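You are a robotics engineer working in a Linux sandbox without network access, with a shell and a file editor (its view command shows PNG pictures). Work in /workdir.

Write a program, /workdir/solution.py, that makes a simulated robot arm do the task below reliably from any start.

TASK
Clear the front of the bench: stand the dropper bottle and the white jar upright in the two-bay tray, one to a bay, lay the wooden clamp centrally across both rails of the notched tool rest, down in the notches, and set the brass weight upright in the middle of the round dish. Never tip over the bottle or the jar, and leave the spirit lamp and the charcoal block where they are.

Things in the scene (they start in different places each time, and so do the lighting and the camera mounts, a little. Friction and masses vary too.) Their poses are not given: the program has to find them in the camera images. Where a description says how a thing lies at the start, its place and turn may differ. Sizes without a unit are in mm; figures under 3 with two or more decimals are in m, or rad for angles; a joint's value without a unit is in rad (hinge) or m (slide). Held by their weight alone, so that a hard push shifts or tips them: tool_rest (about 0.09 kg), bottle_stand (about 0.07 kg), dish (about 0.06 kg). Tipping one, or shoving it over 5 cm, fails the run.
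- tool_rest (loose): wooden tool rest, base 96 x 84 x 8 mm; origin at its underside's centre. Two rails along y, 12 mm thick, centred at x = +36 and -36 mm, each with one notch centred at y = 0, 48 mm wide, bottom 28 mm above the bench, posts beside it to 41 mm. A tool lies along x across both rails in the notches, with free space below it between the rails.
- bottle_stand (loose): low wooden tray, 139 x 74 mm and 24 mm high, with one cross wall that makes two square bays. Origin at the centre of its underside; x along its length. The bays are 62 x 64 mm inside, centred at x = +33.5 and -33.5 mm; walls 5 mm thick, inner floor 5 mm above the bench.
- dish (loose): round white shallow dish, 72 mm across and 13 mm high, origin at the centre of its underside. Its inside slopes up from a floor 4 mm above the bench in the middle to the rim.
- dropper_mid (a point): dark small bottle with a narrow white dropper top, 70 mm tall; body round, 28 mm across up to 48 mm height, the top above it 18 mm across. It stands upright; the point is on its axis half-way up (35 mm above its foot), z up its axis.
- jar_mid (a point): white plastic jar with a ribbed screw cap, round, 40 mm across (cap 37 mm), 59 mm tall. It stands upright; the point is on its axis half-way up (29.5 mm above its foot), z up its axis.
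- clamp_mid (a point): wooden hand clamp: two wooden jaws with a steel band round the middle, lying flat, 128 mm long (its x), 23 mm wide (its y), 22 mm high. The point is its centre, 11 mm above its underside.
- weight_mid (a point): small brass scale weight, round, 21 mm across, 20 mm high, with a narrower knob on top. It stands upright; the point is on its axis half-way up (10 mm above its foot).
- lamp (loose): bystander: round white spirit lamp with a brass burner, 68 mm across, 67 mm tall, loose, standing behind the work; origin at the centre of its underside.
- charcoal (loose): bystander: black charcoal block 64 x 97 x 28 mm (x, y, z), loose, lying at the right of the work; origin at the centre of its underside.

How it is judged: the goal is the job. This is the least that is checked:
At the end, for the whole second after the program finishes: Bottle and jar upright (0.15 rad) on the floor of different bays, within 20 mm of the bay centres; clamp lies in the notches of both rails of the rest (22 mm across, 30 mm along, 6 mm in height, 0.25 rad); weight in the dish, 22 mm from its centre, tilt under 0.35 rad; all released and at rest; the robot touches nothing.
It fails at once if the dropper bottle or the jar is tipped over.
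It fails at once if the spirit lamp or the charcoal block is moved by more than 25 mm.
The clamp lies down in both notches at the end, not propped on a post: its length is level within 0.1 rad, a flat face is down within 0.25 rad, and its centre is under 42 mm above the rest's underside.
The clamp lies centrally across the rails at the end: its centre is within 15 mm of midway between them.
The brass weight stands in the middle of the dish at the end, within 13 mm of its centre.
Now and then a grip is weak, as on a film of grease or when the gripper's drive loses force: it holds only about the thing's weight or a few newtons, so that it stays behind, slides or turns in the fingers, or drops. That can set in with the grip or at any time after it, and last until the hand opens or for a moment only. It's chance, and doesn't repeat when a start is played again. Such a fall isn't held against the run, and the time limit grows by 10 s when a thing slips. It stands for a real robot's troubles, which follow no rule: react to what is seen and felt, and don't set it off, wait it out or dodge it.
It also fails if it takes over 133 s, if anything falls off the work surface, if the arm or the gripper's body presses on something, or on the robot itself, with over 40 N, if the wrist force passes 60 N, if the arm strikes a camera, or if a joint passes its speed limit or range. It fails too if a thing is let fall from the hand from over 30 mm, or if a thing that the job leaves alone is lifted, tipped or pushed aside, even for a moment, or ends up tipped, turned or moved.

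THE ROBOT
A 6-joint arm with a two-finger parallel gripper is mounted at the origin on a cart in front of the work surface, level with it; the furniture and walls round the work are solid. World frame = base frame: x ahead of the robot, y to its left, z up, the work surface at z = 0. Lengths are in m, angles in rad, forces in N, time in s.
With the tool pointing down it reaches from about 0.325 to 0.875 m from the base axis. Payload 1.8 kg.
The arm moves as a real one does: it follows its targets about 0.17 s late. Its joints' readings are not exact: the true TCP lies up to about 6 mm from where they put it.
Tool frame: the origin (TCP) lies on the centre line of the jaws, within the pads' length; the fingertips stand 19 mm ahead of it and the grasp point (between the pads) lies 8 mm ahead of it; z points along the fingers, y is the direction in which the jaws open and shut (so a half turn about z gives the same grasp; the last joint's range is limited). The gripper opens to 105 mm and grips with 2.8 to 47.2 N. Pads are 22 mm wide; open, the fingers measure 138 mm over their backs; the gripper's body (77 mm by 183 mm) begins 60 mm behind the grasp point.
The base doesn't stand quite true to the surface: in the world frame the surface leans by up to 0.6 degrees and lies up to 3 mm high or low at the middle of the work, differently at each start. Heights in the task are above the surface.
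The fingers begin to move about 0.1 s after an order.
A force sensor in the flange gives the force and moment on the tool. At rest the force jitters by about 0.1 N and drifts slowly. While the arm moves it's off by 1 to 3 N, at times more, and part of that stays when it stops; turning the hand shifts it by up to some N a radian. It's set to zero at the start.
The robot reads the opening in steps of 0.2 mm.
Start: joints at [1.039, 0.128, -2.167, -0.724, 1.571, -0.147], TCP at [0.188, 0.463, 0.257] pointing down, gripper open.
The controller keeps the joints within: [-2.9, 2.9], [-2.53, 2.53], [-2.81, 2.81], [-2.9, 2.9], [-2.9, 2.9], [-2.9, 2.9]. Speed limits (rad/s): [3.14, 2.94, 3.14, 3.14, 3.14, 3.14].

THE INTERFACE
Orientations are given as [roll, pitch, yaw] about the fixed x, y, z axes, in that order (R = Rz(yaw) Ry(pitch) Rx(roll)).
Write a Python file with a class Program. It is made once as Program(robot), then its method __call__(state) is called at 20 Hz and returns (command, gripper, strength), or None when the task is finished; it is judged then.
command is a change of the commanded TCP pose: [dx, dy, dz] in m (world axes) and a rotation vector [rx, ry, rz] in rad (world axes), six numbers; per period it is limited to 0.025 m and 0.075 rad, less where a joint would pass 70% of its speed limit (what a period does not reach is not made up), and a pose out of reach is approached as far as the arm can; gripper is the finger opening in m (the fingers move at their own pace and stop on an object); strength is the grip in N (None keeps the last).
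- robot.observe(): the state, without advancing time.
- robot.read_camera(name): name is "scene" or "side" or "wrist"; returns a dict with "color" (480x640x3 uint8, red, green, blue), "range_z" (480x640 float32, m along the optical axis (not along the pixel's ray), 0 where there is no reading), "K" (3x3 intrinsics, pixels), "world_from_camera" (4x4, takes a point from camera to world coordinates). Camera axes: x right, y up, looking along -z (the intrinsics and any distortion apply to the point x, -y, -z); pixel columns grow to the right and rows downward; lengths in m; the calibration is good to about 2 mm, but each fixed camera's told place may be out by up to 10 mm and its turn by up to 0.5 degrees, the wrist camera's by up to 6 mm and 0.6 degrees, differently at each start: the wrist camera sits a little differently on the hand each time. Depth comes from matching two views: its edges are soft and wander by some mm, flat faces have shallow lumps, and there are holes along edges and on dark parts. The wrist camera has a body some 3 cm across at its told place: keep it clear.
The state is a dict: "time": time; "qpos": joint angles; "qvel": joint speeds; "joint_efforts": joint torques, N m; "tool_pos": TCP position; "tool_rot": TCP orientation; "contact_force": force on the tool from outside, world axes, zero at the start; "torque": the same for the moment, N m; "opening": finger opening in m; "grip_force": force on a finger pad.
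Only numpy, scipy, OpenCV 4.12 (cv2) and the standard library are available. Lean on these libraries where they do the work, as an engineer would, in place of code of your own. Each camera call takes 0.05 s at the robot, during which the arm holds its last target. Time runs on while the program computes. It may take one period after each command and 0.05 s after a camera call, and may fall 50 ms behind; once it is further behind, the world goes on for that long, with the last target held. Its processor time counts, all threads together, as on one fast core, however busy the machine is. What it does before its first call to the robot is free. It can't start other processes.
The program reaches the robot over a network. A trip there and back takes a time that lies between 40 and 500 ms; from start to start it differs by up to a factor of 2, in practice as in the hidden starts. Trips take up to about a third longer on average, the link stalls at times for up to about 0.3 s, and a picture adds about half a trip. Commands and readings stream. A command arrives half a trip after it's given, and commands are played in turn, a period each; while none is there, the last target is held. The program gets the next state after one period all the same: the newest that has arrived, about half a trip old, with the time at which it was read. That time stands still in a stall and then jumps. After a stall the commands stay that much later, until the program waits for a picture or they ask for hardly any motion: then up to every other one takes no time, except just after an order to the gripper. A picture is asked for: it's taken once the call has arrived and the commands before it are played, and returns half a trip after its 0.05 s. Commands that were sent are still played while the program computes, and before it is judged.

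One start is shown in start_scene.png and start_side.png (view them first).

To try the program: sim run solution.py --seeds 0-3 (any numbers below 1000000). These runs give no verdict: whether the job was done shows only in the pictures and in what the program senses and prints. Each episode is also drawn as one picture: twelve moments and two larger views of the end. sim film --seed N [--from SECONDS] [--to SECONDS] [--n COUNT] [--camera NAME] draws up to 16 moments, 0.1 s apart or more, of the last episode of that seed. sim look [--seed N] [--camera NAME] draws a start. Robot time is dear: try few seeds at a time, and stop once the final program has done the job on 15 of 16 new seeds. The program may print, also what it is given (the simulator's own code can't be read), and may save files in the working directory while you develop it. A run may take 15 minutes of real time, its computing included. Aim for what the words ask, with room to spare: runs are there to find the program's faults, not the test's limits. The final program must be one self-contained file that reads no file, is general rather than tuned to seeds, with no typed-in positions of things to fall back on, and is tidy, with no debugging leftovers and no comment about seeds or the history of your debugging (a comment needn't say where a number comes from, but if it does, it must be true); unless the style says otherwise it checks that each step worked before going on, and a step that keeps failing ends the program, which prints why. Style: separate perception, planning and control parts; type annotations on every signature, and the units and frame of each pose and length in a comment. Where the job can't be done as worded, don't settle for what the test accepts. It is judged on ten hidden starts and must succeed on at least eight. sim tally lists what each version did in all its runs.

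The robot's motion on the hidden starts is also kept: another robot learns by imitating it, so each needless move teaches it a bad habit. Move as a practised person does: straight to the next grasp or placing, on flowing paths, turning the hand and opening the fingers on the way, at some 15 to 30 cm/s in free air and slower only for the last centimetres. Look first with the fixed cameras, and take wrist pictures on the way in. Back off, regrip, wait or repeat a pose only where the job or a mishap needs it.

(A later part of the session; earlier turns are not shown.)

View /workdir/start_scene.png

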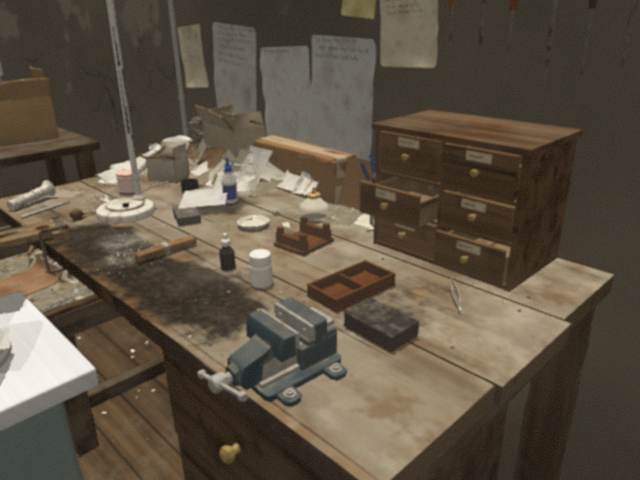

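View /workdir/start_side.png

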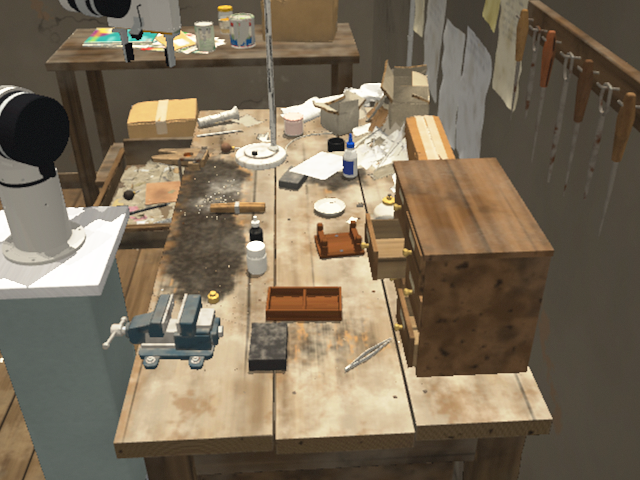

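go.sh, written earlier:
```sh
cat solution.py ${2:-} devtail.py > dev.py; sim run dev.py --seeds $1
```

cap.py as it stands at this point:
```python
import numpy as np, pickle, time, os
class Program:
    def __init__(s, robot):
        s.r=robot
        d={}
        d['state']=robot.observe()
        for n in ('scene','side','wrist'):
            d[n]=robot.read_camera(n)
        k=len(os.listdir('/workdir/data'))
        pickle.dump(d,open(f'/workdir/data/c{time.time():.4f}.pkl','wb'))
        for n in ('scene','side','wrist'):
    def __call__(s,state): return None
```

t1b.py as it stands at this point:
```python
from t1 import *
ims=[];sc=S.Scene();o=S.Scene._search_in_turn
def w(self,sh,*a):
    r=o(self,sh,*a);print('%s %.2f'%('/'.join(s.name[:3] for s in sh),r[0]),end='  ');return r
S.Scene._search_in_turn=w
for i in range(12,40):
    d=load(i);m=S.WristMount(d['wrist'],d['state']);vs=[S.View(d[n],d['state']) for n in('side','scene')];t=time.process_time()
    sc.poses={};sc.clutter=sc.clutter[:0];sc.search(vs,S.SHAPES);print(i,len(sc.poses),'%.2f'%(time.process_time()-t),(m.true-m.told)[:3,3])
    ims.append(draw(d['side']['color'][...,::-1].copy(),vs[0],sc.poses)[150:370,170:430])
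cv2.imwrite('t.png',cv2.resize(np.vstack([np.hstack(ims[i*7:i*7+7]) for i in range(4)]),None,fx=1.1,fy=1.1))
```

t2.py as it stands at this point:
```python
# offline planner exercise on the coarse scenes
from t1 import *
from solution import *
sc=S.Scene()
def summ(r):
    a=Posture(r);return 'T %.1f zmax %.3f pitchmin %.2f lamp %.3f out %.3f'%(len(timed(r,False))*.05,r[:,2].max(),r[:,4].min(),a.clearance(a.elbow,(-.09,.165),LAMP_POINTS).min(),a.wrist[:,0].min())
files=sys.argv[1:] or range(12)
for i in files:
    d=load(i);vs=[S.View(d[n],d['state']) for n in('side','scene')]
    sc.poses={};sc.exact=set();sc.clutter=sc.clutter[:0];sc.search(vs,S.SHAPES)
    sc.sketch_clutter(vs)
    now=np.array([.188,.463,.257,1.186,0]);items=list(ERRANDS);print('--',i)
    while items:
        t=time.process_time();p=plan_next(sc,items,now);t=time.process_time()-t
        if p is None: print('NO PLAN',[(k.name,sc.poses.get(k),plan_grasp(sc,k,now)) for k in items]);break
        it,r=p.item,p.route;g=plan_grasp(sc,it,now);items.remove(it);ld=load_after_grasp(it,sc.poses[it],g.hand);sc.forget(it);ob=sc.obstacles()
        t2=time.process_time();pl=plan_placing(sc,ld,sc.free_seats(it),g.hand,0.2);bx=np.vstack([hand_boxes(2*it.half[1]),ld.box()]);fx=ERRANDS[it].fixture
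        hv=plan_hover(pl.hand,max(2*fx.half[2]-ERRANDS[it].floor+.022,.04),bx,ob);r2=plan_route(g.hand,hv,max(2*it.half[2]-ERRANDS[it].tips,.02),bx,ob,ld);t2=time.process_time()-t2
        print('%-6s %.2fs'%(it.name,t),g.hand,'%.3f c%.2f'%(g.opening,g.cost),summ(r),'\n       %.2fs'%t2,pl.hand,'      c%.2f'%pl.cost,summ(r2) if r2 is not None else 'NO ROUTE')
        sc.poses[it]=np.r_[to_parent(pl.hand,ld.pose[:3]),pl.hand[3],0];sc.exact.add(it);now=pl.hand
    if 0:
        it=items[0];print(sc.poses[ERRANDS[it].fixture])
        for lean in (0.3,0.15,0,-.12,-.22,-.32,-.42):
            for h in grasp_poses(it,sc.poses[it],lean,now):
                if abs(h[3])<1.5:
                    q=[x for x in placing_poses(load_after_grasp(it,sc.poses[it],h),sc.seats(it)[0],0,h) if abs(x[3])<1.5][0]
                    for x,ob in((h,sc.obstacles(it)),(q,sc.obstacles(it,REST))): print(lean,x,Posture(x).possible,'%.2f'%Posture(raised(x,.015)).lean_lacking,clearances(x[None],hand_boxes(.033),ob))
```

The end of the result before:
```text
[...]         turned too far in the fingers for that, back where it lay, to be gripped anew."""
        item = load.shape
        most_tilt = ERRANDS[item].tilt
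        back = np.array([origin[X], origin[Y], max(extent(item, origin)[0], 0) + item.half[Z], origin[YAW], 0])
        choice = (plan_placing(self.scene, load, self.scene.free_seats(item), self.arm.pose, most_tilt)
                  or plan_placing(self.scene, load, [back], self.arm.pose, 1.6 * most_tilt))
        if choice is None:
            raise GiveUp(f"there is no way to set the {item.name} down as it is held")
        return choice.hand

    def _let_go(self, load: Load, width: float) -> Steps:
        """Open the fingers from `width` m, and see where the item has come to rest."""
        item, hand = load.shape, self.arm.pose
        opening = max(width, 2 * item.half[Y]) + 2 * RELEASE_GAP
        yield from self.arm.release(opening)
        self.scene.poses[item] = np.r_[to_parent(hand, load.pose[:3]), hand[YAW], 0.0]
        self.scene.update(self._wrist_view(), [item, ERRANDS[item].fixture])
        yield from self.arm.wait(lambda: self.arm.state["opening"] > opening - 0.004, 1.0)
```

```bash
cd /workdir; ls data; cat t1.py; ls runs pics | head -60; cat sa.py sb.py sc.py
```

```text
arm.npy
lamp.npy
probe.txt
s0.pkl
s1.pkl
s10.pkl
s11.pkl
s12.pkl
s13.pkl
s14.pkl
s2.pkl
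s3.pkl
s4.pkl
s5.pkl
s6.pkl
s7.pkl
s8.pkl
s9.pkl
touch.txt
up.pkl
up2.pkl
w0.pkl
w1.pkl
w2.pkl
from viz import *
import time, solution as S, sys, glob
np.set_printoptions(precision=3,suppress=True,linewidth=200)
def draw(im,view,poses):
    for sh,p in poses.items():
        x,y,z=S.transform(np.linalg.inv(view.camera),S.to_parent(p,sh.samples[::3])).T;K=view.intrinsics
        u=(K[0,2]+K[0,0]*x/-z).astype(int);v=(K[1,2]-K[1,1]*y/-z).astype(int);m=(u>=0)&(u<640)&(v>=0)&(v<480)
        im[v[m],u[m]]=[(0,255,0),(255,255,0),(0,0,255),(255,0,0),(255,0,255),(255,0,0),(0,0,255)][S.SHAPES.index(sh)]
    return im
if __name__=='__main__':
  ims=[];sc=S.Scene()
  for i in range(12):
    d=load(i);t=time.process_time();m=S.WristMount(d['wrist'],d['state']);t1=time.process_time()
    vs=[S.View(d[n],d['state']) for n in('side','scene')];t2=time.process_time()
    sc.poses={};sc.clutter=sc.clutter[:0];sc.search(vs,S.SHAPES);t3=time.process_time()
    sc.sketch_clutter(vs)
    t4=time.process_time()
    p=S.plan_next(sc,S.ERRANDS,np.array([.188,.463,.257,1.186,0]));t5=time.process_time()
    print(i,np.diff([t,t1,t2,t3,t4,t5]),len(sc.clutter),(m.true-m.told)[:3,3],len(sc.poses),p[0].name,p[1])
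    ims.append(draw(d['side']['color'][...,::-1].copy(),vs[0],sc.poses)[130:390,140:440])
  cv2.imwrite('t.png',cv2.resize(np.vstack([np.hstack(ims[i*4:i*4+4]) for i in range(3)]),None,fx=1.6,fy=1.6))
pics:
film_15_0.png
film_15_1.png
film_15_2.png
film_17_0.png
film_17_1.png
film_18_0.png
film_19_0.png
film_20_0.png
film_21_3.png
film_23_0.png
film_23_1.png
film_27_0.png
film_27_1.png
film_27_2.png
film_27_3.png
film_35_10.png
film_35_2.png
film_35_4.png
film_35_5.png
film_35_6.png
film_35_7.png
film_35_8.png
film_35_9.png
film_36_12.png
film_37_13.png
film_38_14.png
part_0_0.png

runs:
r15620175.pkl
r15620175.txt
r15703724.pkl
r15703724.txt
r15790259.pkl
r15790259.txt
MODE,H,N,WHO='lift',0.0003,10,'bottle jar clamp weight'

# ---- test harness: fakes slips by overriding the gripper order ----
_Q=Program
class Program(_Q):
    def __init__(s,r): super().__init__(r); s.seen=set(); s.cur=None; s.n=0
    def _place(s,load,origin):
        if load.shape.name not in s.seen and load.shape.name in WHO: s.seen.add(load.shape.name); s.cur=[s.arm.pose[2],s.arm.state['opening'],0,len(_LOG['pics'])]
        yield from super()._place(load,origin)
    def __call__(s,state):
        r=super().__call__(state)
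        if s.cur and r:
            z=s.arm.pose[2]
            if len(_LOG['pics'])>s.cur[3] and not s.cur[2]: s.cur[2]=z
            if (MODE=='lift' and z>s.cur[0]+H) or (MODE=='down' and s.cur[2] and z<s.cur[2]-H):
                s.n=N; s.w=s.cur[1]+0.004; s.cur=None; _say('FAKE SLIP %.2f'%state['time'])
        if s.n and r: s.n-=1; r=(r[0],max(s.w,r[1]),r[2])
        return r
MODE,H,N,WHO='lift',0.028,6,'bottle jar clamp weight'

# ---- test harness: fakes slips by overriding the gripper order ----
_Q=Program
class Program(_Q):
    def __init__(s,r): super().__init__(r); s.seen=set(); s.cur=None; s.n=0
    def _place(s,load,origin):
        if load.shape.name not in s.seen and load.shape.name in WHO: s.seen.add(load.shape.name); s.cur=[s.arm.pose[2],s.arm.state['opening'],0,len(_LOG['pics'])]
        yield from super()._place(load,origin)
    def __call__(s,state):
        r=super().__call__(state)
        if s.cur and r:
            z=s.arm.pose[2]
            if len(_LOG['pics'])>s.cur[3] and not s.cur[2]: s.cur[2]=z
            if (MODE=='lift' and z>s.cur[0]+H) or (MODE=='down' and s.cur[2] and z<s.cur[2]-H):
                s.n=N; s.w=s.cur[1]+0.004; s.cur=None; _say('FAKE SLIP %.2f'%state['time'])
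        if s.n and r: s.n-=1; r=(r[0],max(s.w,r[1]),r[2])
        return r
MODE,H,N,WHO='down',0.024,6,'bottle jar clamp weight'

# ---- test harness: fakes slips by overriding the gripper order ----
_Q=Program
class Program(_Q):
    def __init__(s,r): super().__init__(r); s.seen=set(); s.cur=None; s.n=0
    def _place(s,load,origin):
        if load.shape.name not in s.seen and load.shape.name in WHO: s.seen.add(load.shape.name); s.cur=[s.arm.pose[2],s.arm.state['opening'],0,len(_LOG['pics'])]
        yield from super()._place(load,origin)
    def __call__(s,state):
        r=super().__call__(state)
        if s.cur and r:
            z=s.arm.pose[2]
            if len(_LOG['pics'])>s.cur[3] and not s.cur[2]: s.cur[2]=z
            if (MODE=='lift' and z>s.cur[0]+H) or (MODE=='down' and s.cur[2] and z<s.cur[2]-H):
                s.n=N; s.w=s.cur[1]+0.004; s.cur=None; _say('FAKE SLIP %.2f'%state['time'])
        if s.n and r: s.n-=1; r=(r[0],max(s.w,r[1]),r[2])
        return r
```

```bash
cd /workdir; export OMP_NUM_THREADS=1 OPENBLAS_NUM_THREADS=1; cat > cap.py <<'E'
import pickle, time
class Program:
    def __init__(s, robot):
        d={'state':robot.observe()}
        for n in ('scene','side','wrist'):
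            d[n]=robot.read_camera(n)
        pickle.dump(d,open(f'/workdir/data/c{time.time():.4f}.pkl','wb'))
    def __call__(s,state): return None
E
python3 -c "import cap" && sim run cap.py --seeds 100-117 | tail -3; i=15; for f in data/c1*.pkl; do mv $f data/s$i.pkl; i=$((i+1)); done; ls data | wc -l; sed -i 's/range(12,40)/range(12,33)/; s/for i in range(4)/for i in range(3)/' t1b.py; python3 t1b.py
```

```text
seed 117: ran (1.97 s)
  peaks (forces smoothed over 0.04 s; joint_speed as a share of its limit): {'wrist_N': 0.01, 'joint_speed': 0.0}
18 run
42
tra/too 0.61  too/tra 1.41  jar/dis 2.26  dis/jar 2.26  bot 0.52  cla 0.41  wei 0.73  12 7 0.12 [-0.001  0.001 -0.003]
tra/too 2.35  too/tra 2.35  jar/dis 2.07  dis/jar 2.07  bot 0.88  cla 0.69  wei 0.69  13 7 0.11 [ 0.002  0.004 -0.002]
tra/too 1.25  too/tra 1.25  jar/dis 2.21  dis/jar 2.21  bot 0.45  cla 0.60  wei 0.99  14 7 0.12 [ 0.004  0.003 -0.001]
tra/too 2.46  too/tra 2.46  jar/dis 2.17  dis/jar 2.17  bot 0.74  cla 0.31  wei 0.27  15 7 0.12 [-0.     0.     0.006]
tra/too 2.16  too/tra 2.16  jar/dis 1.59  dis/jar 1.59  bot 0.38  cla 0.52  wei 0.90  16 7 0.12 [0.004 0.004 0.   ]
tra/too 2.25  too/tra 2.25  jar/dis 2.02  dis/jar 2.02  bot 0.73  cla 0.44  wei 0.33  17 7 0.11 [ 0.004  0.002 -0.002]
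tra/too 2.36  too/tra 2.36  jar/dis 1.79  dis/jar 1.79  bot 0.48  cla 0.43  wei 0.00  18 6 0.11 [ 0.005  0.001 -0.001]
tra/too 2.60  too/tra 2.60  jar/dis 1.76  dis/jar 1.76  bot 0.60  cla 0.91  wei 0.00  19 6 0.12 [ 0.004 -0.    -0.001]
tra/too 2.77  too/tra 2.77  jar/dis 1.91  dis/jar 1.91  bot 0.57  cla 0.94  wei 0.98  20 7 0.11 [ 0.001  0.002 -0.001]
tra/too 2.10  too/tra 2.05  jar/dis 2.31  dis/jar 2.31  bot 0.84  cla 0.57  wei 0.70  21 7 0.11 [ 0.     0.007 -0.001]
tra/too 2.34  too/tra 2.34  jar/dis 1.82  dis/jar 1.82  bot 0.63  cla 0.76  wei 0.56  22 7 0.11 [0.001 0.003 0.002]
tra/too 2.20  too/tra 2.20  jar/dis 2.39  dis/jar 2.39  bot 0.47  cla 0.86  wei 0.98  23 7 0.11 [0.006 0.001 0.003]
tra/too 2.35  too/tra 2.35  jar/dis 1.83  dis/jar 1.83  bot 0.51  cla 0.97  wei 1.02  24 7 0.12 [-0.     0.007 -0.   ]
tra/too 2.50  too/tra 2.48  jar/dis 1.87  dis/jar 1.87  bot 0.57  cla 0.55  wei 0.77  25 7 0.12 [ 0.005  0.001 -0.003]
tra/too 2.09  too/tra 2.09  jar/dis 2.11  dis/jar 2.11  bot 0.34  cla 0.62  wei 1.11  26 7 0.12 [ 0.003  0.002 -0.   ]
tra/too 2.45  too/tra 2.45  jar/dis 1.88  dis/jar 1.88  bot 0.64  cla 0.50  wei 0.45  27 7 0.11 [-0.004  0.001  0.   ]
tra/too 2.52  too/tra 2.52  jar/dis 2.24  dis/jar 2.24  bot 0.32  cla 0.83  wei 0.91  28 7 0.11 [ 0.     0.005 -0.001]
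tra/too 2.41  too/tra 2.41  jar/dis 2.15  dis/jar 2.15  bot 0.66  cla 0.70  wei 0.90  29 7 0.11 [0.004 0.002 0.003]
tra/too 2.43  too/tra 2.43  jar/dis 2.20  dis/jar 2.20  bot 0.74  cla 0.59  wei 0.99  30 7 0.10 [-0.001  0.001  0.006]
tra/too 2.43  too/tra 2.43  jar/dis 2.32  dis/jar 2.32  bot 0.21  cla 0.68  wei 0.50  31 7 0.10 [-0.001  0.001  0.005]
tra/too 2.30  too/tra 2.30  jar/dis 2.21  dis/jar 2.21  bot 0.78  cla 0.78  wei 0.80  32 7 0.11 [-0.003 -0.002  0.002]
```

View /workdir/t.png

```bash
cd /workdir; export OMP_NUM_THREADS=1 OPENBLAS_NUM_THREADS=1; python3 t2.py $(seq 0 32) > t2.txt; grep -E "^--|NO " t2.txt | grep -B1 NO
```

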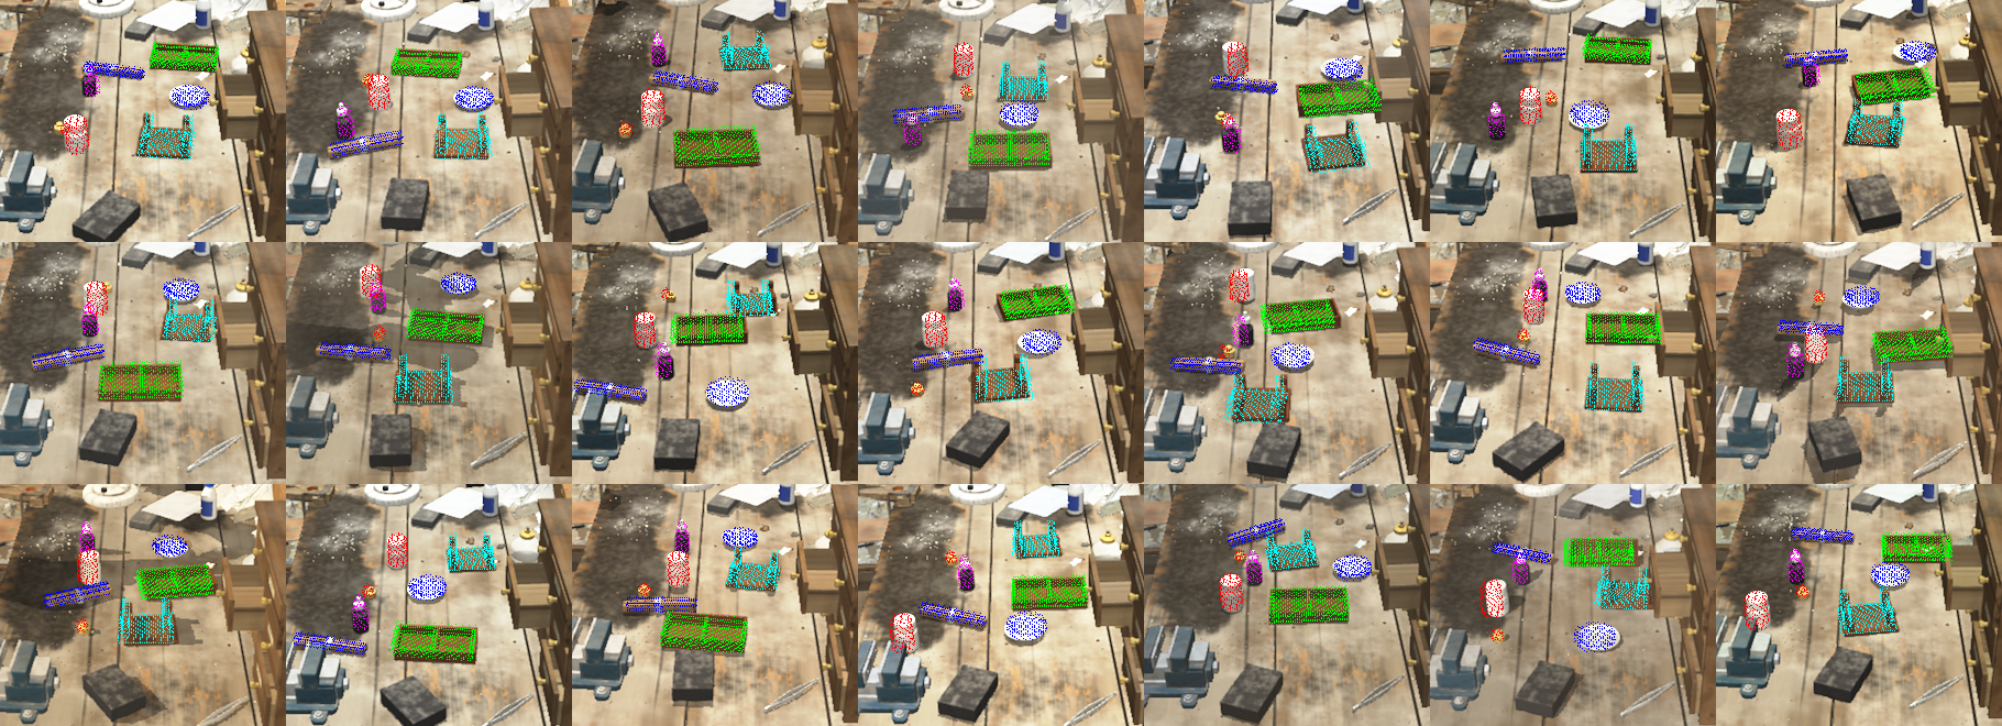

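```text
Traceback (most recent call last):
  File "/workdir/t2.py", line 15, in <module>
    if p is None: print('NO PLAN',[(k.name,sc.poses.get(k),plan_grasp(sc,k,now)) for k in items]);break
                                                           ~~~~~~~~~~^^^^^^^^^^
  File "/workdir/solution.py", line 886, in plan_grasp
    pose, obstacles = scene.poses[item], scene.obstacles(item)
                      ~~~~~~~~~~~^^^^^^
KeyError: <solution.Shape object at 0x7fbdf62e18c0>
```

```bash
cd /workdir; export OMP_NUM_THREADS=1 OPENBLAS_NUM_THREADS=1; sed -i 's/items=list(ERRANDS);print/items=[k for k in ERRANDS if k in sc.poses];print/' t2.py; python3 t2.py $(seq 0 32) > t2.txt; grep -E "^--|NO " t2.txt | grep -B1 NO; grep -oE " c[0-9.]+" t2.txt | sort | tail -12
```

```text
 c0.64
 c0.65
 c0.65
 c0.67
 c0.68
 c0.69
 c0.69
 c0.70
 c0.70
 c0.71
 c0.71
 c0.74
```

```bash
cd /workdir; export OMP_NUM_THREADS=1 OPENBLAS_NUM_THREADS=1; mv runs/* old/; bash go.sh 12 sa.py; bash go.sh 13 sb.py; bash go.sh 14 sc.py
```

```text
seed 12: ran (51.36 s, 0.98 s of it while the program computed)
  peaks (forces smoothed over 0.04 s; joint_speed as a share of its limit): {'wrist_N': 7.19, 'joint_speed': 0.57}
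  printed:
    7.4 s, moving the jar: it slipped out of the fingers.
    11.4 s, moving the bottle: it slipped out of the fingers.
    22.9 s, moving the clamp: it slipped out of the fingers.
    40.4 s, moving the weight: it slipped out of the fingers.
    49.8 s: all four things were seen in their places.
    /workdir/runs/r16095882.pkl
    bottle [0.6 1.1 0.1]; jar [0.1 1.7 1.2]; clamp [ 1.5  0.2 -1.4]; weight [0.5 1.  0.1]; 
seed 12 drawn, picture: /workdir/pics/film_82_12.png
1 run
seed 13: ran (47.04 s, 1.0 s of it while the program computed)
  peaks (forces smoothed over 0.04 s; joint_speed as a share of its limit): {'wrist_N': 4.04, 'joint_speed': 0.53}
  printed:
    6.4 s, moving the jar: it slipped out of the fingers.
    16.9 s, moving the weight: it slipped out of the fingers.
    22.2 s, moving the bottle: it slipped out of the fingers.
    39.1 s, moving the clamp: it slipped out of the fingers.
    45.6 s: all four things were seen in their places.
    /workdir/runs/r16182603.pkl
    bottle [ 0.5  0.8 -0.1]; jar [0.7 0.4 1.3]; clamp [ 0.3  0.4 -1.3]; weight [ 0.8 -0.4  0.1]; 
seed 13 drawn, picture: /workdir/pics/film_83_13.png
1 run
seed 14: ran (29.8 s, 0.69 s of it while the program computed)
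  peaks (forces smoothed over 0.04 s; joint_speed as a share of its limit): {'wrist_N': 34.53, 'joint_speed': 0.54}
  printed:
    26.6 s, moving the clamp: it slipped out of the fingers.
    28.3 s: all four things were seen in their places.
    /workdir/runs/r16237744.pkl
    bottle [-11.1   2.2   0.1]; jar [-5.5 -1.7  1.2]; clamp [ 0.9  1.  -1.6]; weight [-1.5  1.   0.8]; 
seed 14 drawn, picture: /workdir/pics/film_84_14.png
1 run
```

```bash
cd /workdir; export OMP_NUM_THREADS=1 OPENBLAS_NUM_THREADS=1; cat runs/r16237744.txt | cut -c1-170; python3 - <<'E'
import pickle,numpy as np
np.set_printoptions(precision=4,suppress=True,linewidth=200)
L=pickle.load(open('runs/r16237744.pkl','rb'))
for s,p,o,b in L['ticks']:
    if 25.3<s['time']<28: print('%.2f'%s['time'],s['tool_pos'],p,'%.4f %.4f %.1f'%(o,s['opening'],s['grip_force']),s['contact_force'].round(1))
E
```

View /workdir/pics/film_84_14.png

```text
   cpu 0.205
4.00 pic 3 [ 0.4325 -0.1475  0.1028  0.4006  0.    ] bench -0.0028 open 0.0870 grip 0.0 [-0.1  0.6 -0.1]
   refine tray True [ 0.5481 -0.2358  0.012   0.082   0.    ] d= [ 0.6 -3.3  0. ] ev 0.70 0.00
   refine jar True [ 0.4352 -0.1474  0.0299  0.      0.    ] d= [2.7 0.1 0.4] ev 0.83 0.00
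   refine clamp True [ 0.4757 -0.0287  0.0108  2.9153  0.    ] d= [-6.8 -1.2 -0.2] ev 0.78 0.03
   refine weight True [ 0.3897 -0.1855  0.0098  0.      0.    ] d= [ 2.2 -3.  -0.2] ev 0.62 0.00
   cpu 0.064
6.89 pic 4 [ 0.5598 -0.2361  0.0946  0.1388 -0.0033] bench -0.0035 open 0.0392 grip 15.0 [-0.4  0.5 -1. ]
   load jar [-0.0001  0.     -0.0161  0.      0.0033] (array([-0.0007,  0.    , -0.0161,  0.    ,  0.0033]), '0.84 0.00')
   refine tray True [ 0.5483 -0.236   0.012   0.0816  0.    ] d= [ 0.2 -0.2  0. ] ev 0.41 0.00
FAKE SLIP 7.20
8.25 pic 5 [ 0.5823 -0.2332  0.0512  0.1388 -0.0033] bench -0.0038 open 0.0460 grip 0.0 [-0.2  0.7 -0.3]
   refine tray True [ 0.5478 -0.2361  0.012   0.0798  0.    ] d= [-0.5 -0.   0. ] ev 0.34 0.00
   refine jar True [ 0.5757 -0.2349  0.0357  0.1388  0.    ] d= [-6.  -1.6  0.9] ev 0.86 0.02
   cpu 0.068
9.94 pic 6 [ 0.388  -0.1858  0.0753  0.1388 -0.22  ] bench -0.0022 open 0.0390 grip 0.0 [-0.5  0.8 -0.7]
   refine weight True [ 0.3898 -0.1855  0.0097  0.      0.    ] d= [ 0.1  0.1 -0.1] ev 0.75 0.00
13.01 pic 7 [ 0.6239 -0.0565  0.0777 -0.123  -0.3144] bench -0.0040 open 0.0181 grip 15.0 [ 0.1  1.4 -1.2]
   load weight [-0.0026  0.     -0.0185  0.      0.2227] (array([-0.0028,  0.    , -0.0179,  0.    ,  0.2227]), '0.75 0.00')
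   refine dish True [ 0.6516 -0.065   0.0063  0.      0.    ] d= [ 4.4 -5.7  0. ] ev 0.94 0.00
FAKE SLIP 13.36
14.42 pic 8 [ 0.6504 -0.0649  0.0355 -0.123  -0.2227] bench -0.0041 open 0.0277 grip 0.0 [ 0.5  0.8 -0.4]
   refine dish True [ 0.652  -0.0662  0.0063  0.      0.    ] d= [ 0.4 -1.1  0. ] ev 0.51 0.00
   refine weight True [ 0.6505 -0.0652  0.0178 -0.123   0.    ] d= [-1.1 -0.1  0.5] ev 0.56 0.00
   cpu 0.056
16.20 pic 9 [ 0.4205  0.0608  0.112  -0.123  -0.3344] bench -0.0032 open 0.0460 grip 0.0 [ 0.3  1.  -0.3]
   refine tool rest True [0.6003 0.0848 0.0205 0.1365 0.    ] d= [ 3.1 -0.8  0. ] ev 0.60 0.01
   refine bottle True [0.4264 0.0596 0.0347 0.     0.    ] d= [ 4.2 -1.  -0.3] ev 0.67 0.00
19.61 pic 10 [ 0.4909 -0.2359  0.0948 -0.123  -0.2216] bench -0.0028 open 0.0275 grip 15.0 [-0.2  0.7 -0.6]
   load bottle [-0.001   0.     -0.0119  0.      0.2216] (array([-0.0013,  0.    , -0.0119,  0.    ,  0.2216]), '0.64 0.03')
   refine tray True [ 0.5482 -0.2358  0.012   0.081   0.    ] d= [0.4 0.3 0. ] ev 0.62 0.00
FAKE SLIP 19.97
20.93 pic 11 [ 0.5134 -0.2383  0.0524 -0.123  -0.2216] bench -0.0030 open 0.0348 grip 0.0 [-0.1  0.7  0.1]
   refine tray True [ 0.5478 -0.236   0.012   0.086   0.    ] d= [-0.3 -0.2  0. ] ev 0.46 0.00
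   refine bottle True [ 0.5034 -0.2367  0.0401 -0.123   0.    ] d= [-11.4   1.8  -0.2] ev 0.64 0.00
   cpu 0.051
22.69 pic 12 [ 0.4733 -0.0282  0.0763 -0.2263 -0.32  ] bench -0.0031 open 0.0410 grip 0.0 [0.8 0.3 0. ]
   refine clamp True [ 0.4765 -0.0294  0.0106  2.9239  0.    ] d= [ 0.8 -0.7 -0.2] ev 0.71 0.03
25.47 pic 13 [ 0.5762  0.0815  0.1176  0.1365 -0.4868] bench -0.0043 open 0.0229 grip 15.0 [ 0.6 -0.  -1.1]
   load clamp [-0.0032  0.     -0.0168  0.      0.3232] (array([-0.0024,  0.    , -0.017 ,  0.    ,  0.3232]), '0.64 0.00')
   refine tool rest True [0.5995 0.0845 0.0205 0.139  0.    ] d= [-0.8 -0.3  0. ] ev 0.28 0.01
FAKE SLIP 25.72
26.63 pic 14 [ 0.5964  0.0841  0.0747  0.139  -0.3242] bench -0.0046 open 0.0004 grip 2.9 [1.7 1.1 5.5]
   refine tool rest True [0.5998 0.0841 0.0205 0.1387 0.    ] d= [ 0.4 -0.3  0. ] ev 0.31 0.01
   refine clamp False [0.5975 0.0825 0.035  0.2618 0.    ] d= [0. 0. 0.] ev 0.33 0.01
   cpu 0.069
28.33 pic 17 [ 0.5964  0.0841  0.1599  0.     -0.642 ] bench -0.0045 open 0.1049 grip 0.0 [-0.1  0.9  0.6]
   refine clamp True [0.6007 0.0852 0.0374 0.2154 0.    ] d= [-6.8 -2.3  2.4] ev 0.68 0.02
   cpu 0.072
25.51 [0.5747 0.0789 0.1129] [ 0.5779  0.0817  0.11    0.1367 -0.482 ] 0.0000 0.0229 15.0 [ 0.   1.1 -1. ]
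25.56 [0.5754 0.0799 0.1133] [ 0.5798  0.0819  0.1061  0.137  -0.4754] 0.0000 0.0229 15.0 [-0.1  0.4 -1.1]
25.62 [0.5758 0.0807 0.1135] [ 0.5824  0.0823  0.1008  0.1373 -0.4637] 0.0000 0.0229 15.0 [ 0.1  0.5 -0.9]
25.66 [0.5759 0.0809 0.1135] [ 0.5856  0.0827  0.0945  0.1377 -0.445 ] 0.0000 0.0229 15.0 [ 0.1  0.6 -0.4]
25.72 [0.5763 0.0812 0.1135] [ 0.589   0.0831  0.0875  0.1381 -0.4198] 0.0000 0.0229 15.0 [-0.3  0.7 -0.9]
25.77 [0.5771 0.0815 0.1135] [ 0.5918  0.0835  0.0814  0.1384 -0.3966] 0.0000 0.0229 15.0 [-0.3  0.9 -0.8]
25.82 [0.5782 0.0818 0.1135] [ 0.5938  0.0837  0.0762  0.1387 -0.3775] 0.0000 0.0229 15.0 [-1.1  0.5 -0.7]
25.87 [0.5802 0.0822 0.1129] [ 0.595   0.0839  0.0716  0.1388 -0.3626] 0.0000 0.0229 15.0 [-0.4  0.5  0.7]
25.92 [0.5826 0.0828 0.11  ] [ 0.5957  0.084   0.0676  0.1389 -0.3513] 0.0000 0.0229 15.0 [ 0.4  1.  -0.2]
25.97 [0.585  0.0834 0.1047] [ 0.5961  0.084   0.0641  0.1389 -0.3429] 0.0000 0.0231 0.5 [ 0.   0.3 -0.6]
26.02 [0.5876 0.0837 0.0983] [ 0.5962  0.084   0.0611  0.139  -0.337 ] 0.0000 0.0255 0.0 [-0.4 -0.2 -0.3]
26.07 [0.5907 0.0841 0.0911] [ 0.5963  0.0841  0.0586  0.139  -0.3326] 0.0000 0.0265 0.0 [-0.1  0.4 -0.5]
26.12 [0.593  0.0845 0.0859] [ 0.5963  0.0841  0.0565  0.139  -0.3294] 0.0000 0.0267 0.0 [0.7 0.9 0.2]
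26.16 [0.5944 0.0847 0.0829] [ 0.5964  0.0841  0.0546  0.139  -0.3269] 0.0000 0.0269 0.0 [0.  1.  0.5]
26.22 [0.5962 0.0849 0.0781] [ 0.5964  0.0841  0.0534  0.139  -0.3253] 0.0000 0.0269 0.0 [ 1.1  1.  -0.4]
26.27 [0.5973 0.0851 0.0738] [ 0.5964  0.0841  0.0526  0.139  -0.3242] 0.0000 0.0261 0.0 [1.1 0.6 0.3]
26.32 [0.5977 0.085  0.0702] [ 0.5964  0.0841  0.0702  0.139  -0.3242] 0.0000 0.0205 0.0 [ 0.9  0.8 -0.3]
26.37 [0.5978 0.0849 0.067 ] [ 0.5964  0.0841  0.0713  0.1371 -0.3288] 0.1050 0.0137 0.0 [0.3 0.1 0.3]
27.32 [0.5968 0.0846 0.0709] [ 0.5964  0.0841  0.0728  0.1346 -0.3348] 0.1050 0.0004 0.0 [ 0.3  0.9 -0.5]
27.38 [0.5967 0.0846 0.071 ] [ 0.5964  0.0841  0.0761  0.1293 -0.3476] 0.1050 0.0004 0.0 [ 0.2  0.8 -0.5]
27.43 [0.5967 0.0846 0.071 ] [ 0.5964  0.0841  0.0806  0.1219 -0.3655] 0.1050 0.0004 0.0 [ 0.1  0.7 -0.4]
27.48 [0.5967 0.0846 0.071 ] [ 0.5964  0.0841  0.0866  0.1122 -0.3885] 0.1050 0.0004 0.0 [ 0.3  0.8 -0.1]
27.52 [0.5965 0.0846 0.0709] [ 0.5964  0.0841  0.0938  0.1004 -0.4166] 0.1050 0.0012 0.0 [ 0.6  0.7 -0.6]
27.57 [0.5961 0.0846 0.0707] [ 0.5964  0.0841  0.1024  0.0865 -0.4499] 0.1050 0.0070 0.0 [ 0.7  0.7 -0.4]
27.62 [0.5956 0.0846 0.0711] [ 0.5964  0.0841  0.1119  0.0709 -0.4891] 0.1050 0.0151 0.0 [ 0.5  1.1 -1.3]
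27.67 [0.5957 0.0846 0.0732] [ 0.5964  0.0841  0.1211  0.0559 -0.5298] 0.1050 0.0227 0.0 [0.4 0.8 0. ]
27.73 [0.5961 0.0844 0.0775] [ 0.5964  0.0841  0.1292  0.0428 -0.5653] 0.1050 0.0336 0.0 [ 0.   0.5 -0.3]
27.77 [0.5962 0.0842 0.082 ] [ 0.5964  0.0841  0.1364  0.031  -0.5936] 0.1050 0.0432 0.0 [-0.4  0.8 -0.5]
27.82 [0.5964 0.0839 0.0876] [ 0.5964  0.0841  0.1428  0.0205 -0.614 ] 0.1050 0.0527 0.0 [-1.   0.4 -0.5]
27.88 [0.5966 0.0838 0.0947] [ 0.5964  0.0841  0.1482  0.0118 -0.6273] 0.1050 0.0621 0.0 [ 0.5  1.1 -1.7]
27.92 [0.597  0.0838 0.102 ] [ 0.5964  0.0841  0.1521  0.0054 -0.6355] 0.1050 0.0701 0.0 [-0.3  1.1 -1.2]
27.97 [0.5977 0.0839 0.112 ] [ 0.5964  0.0841  0.1541  0.0021 -0.6395] 0.1050 0.0798 0.0 [-0.6  1.  -0.9]
```

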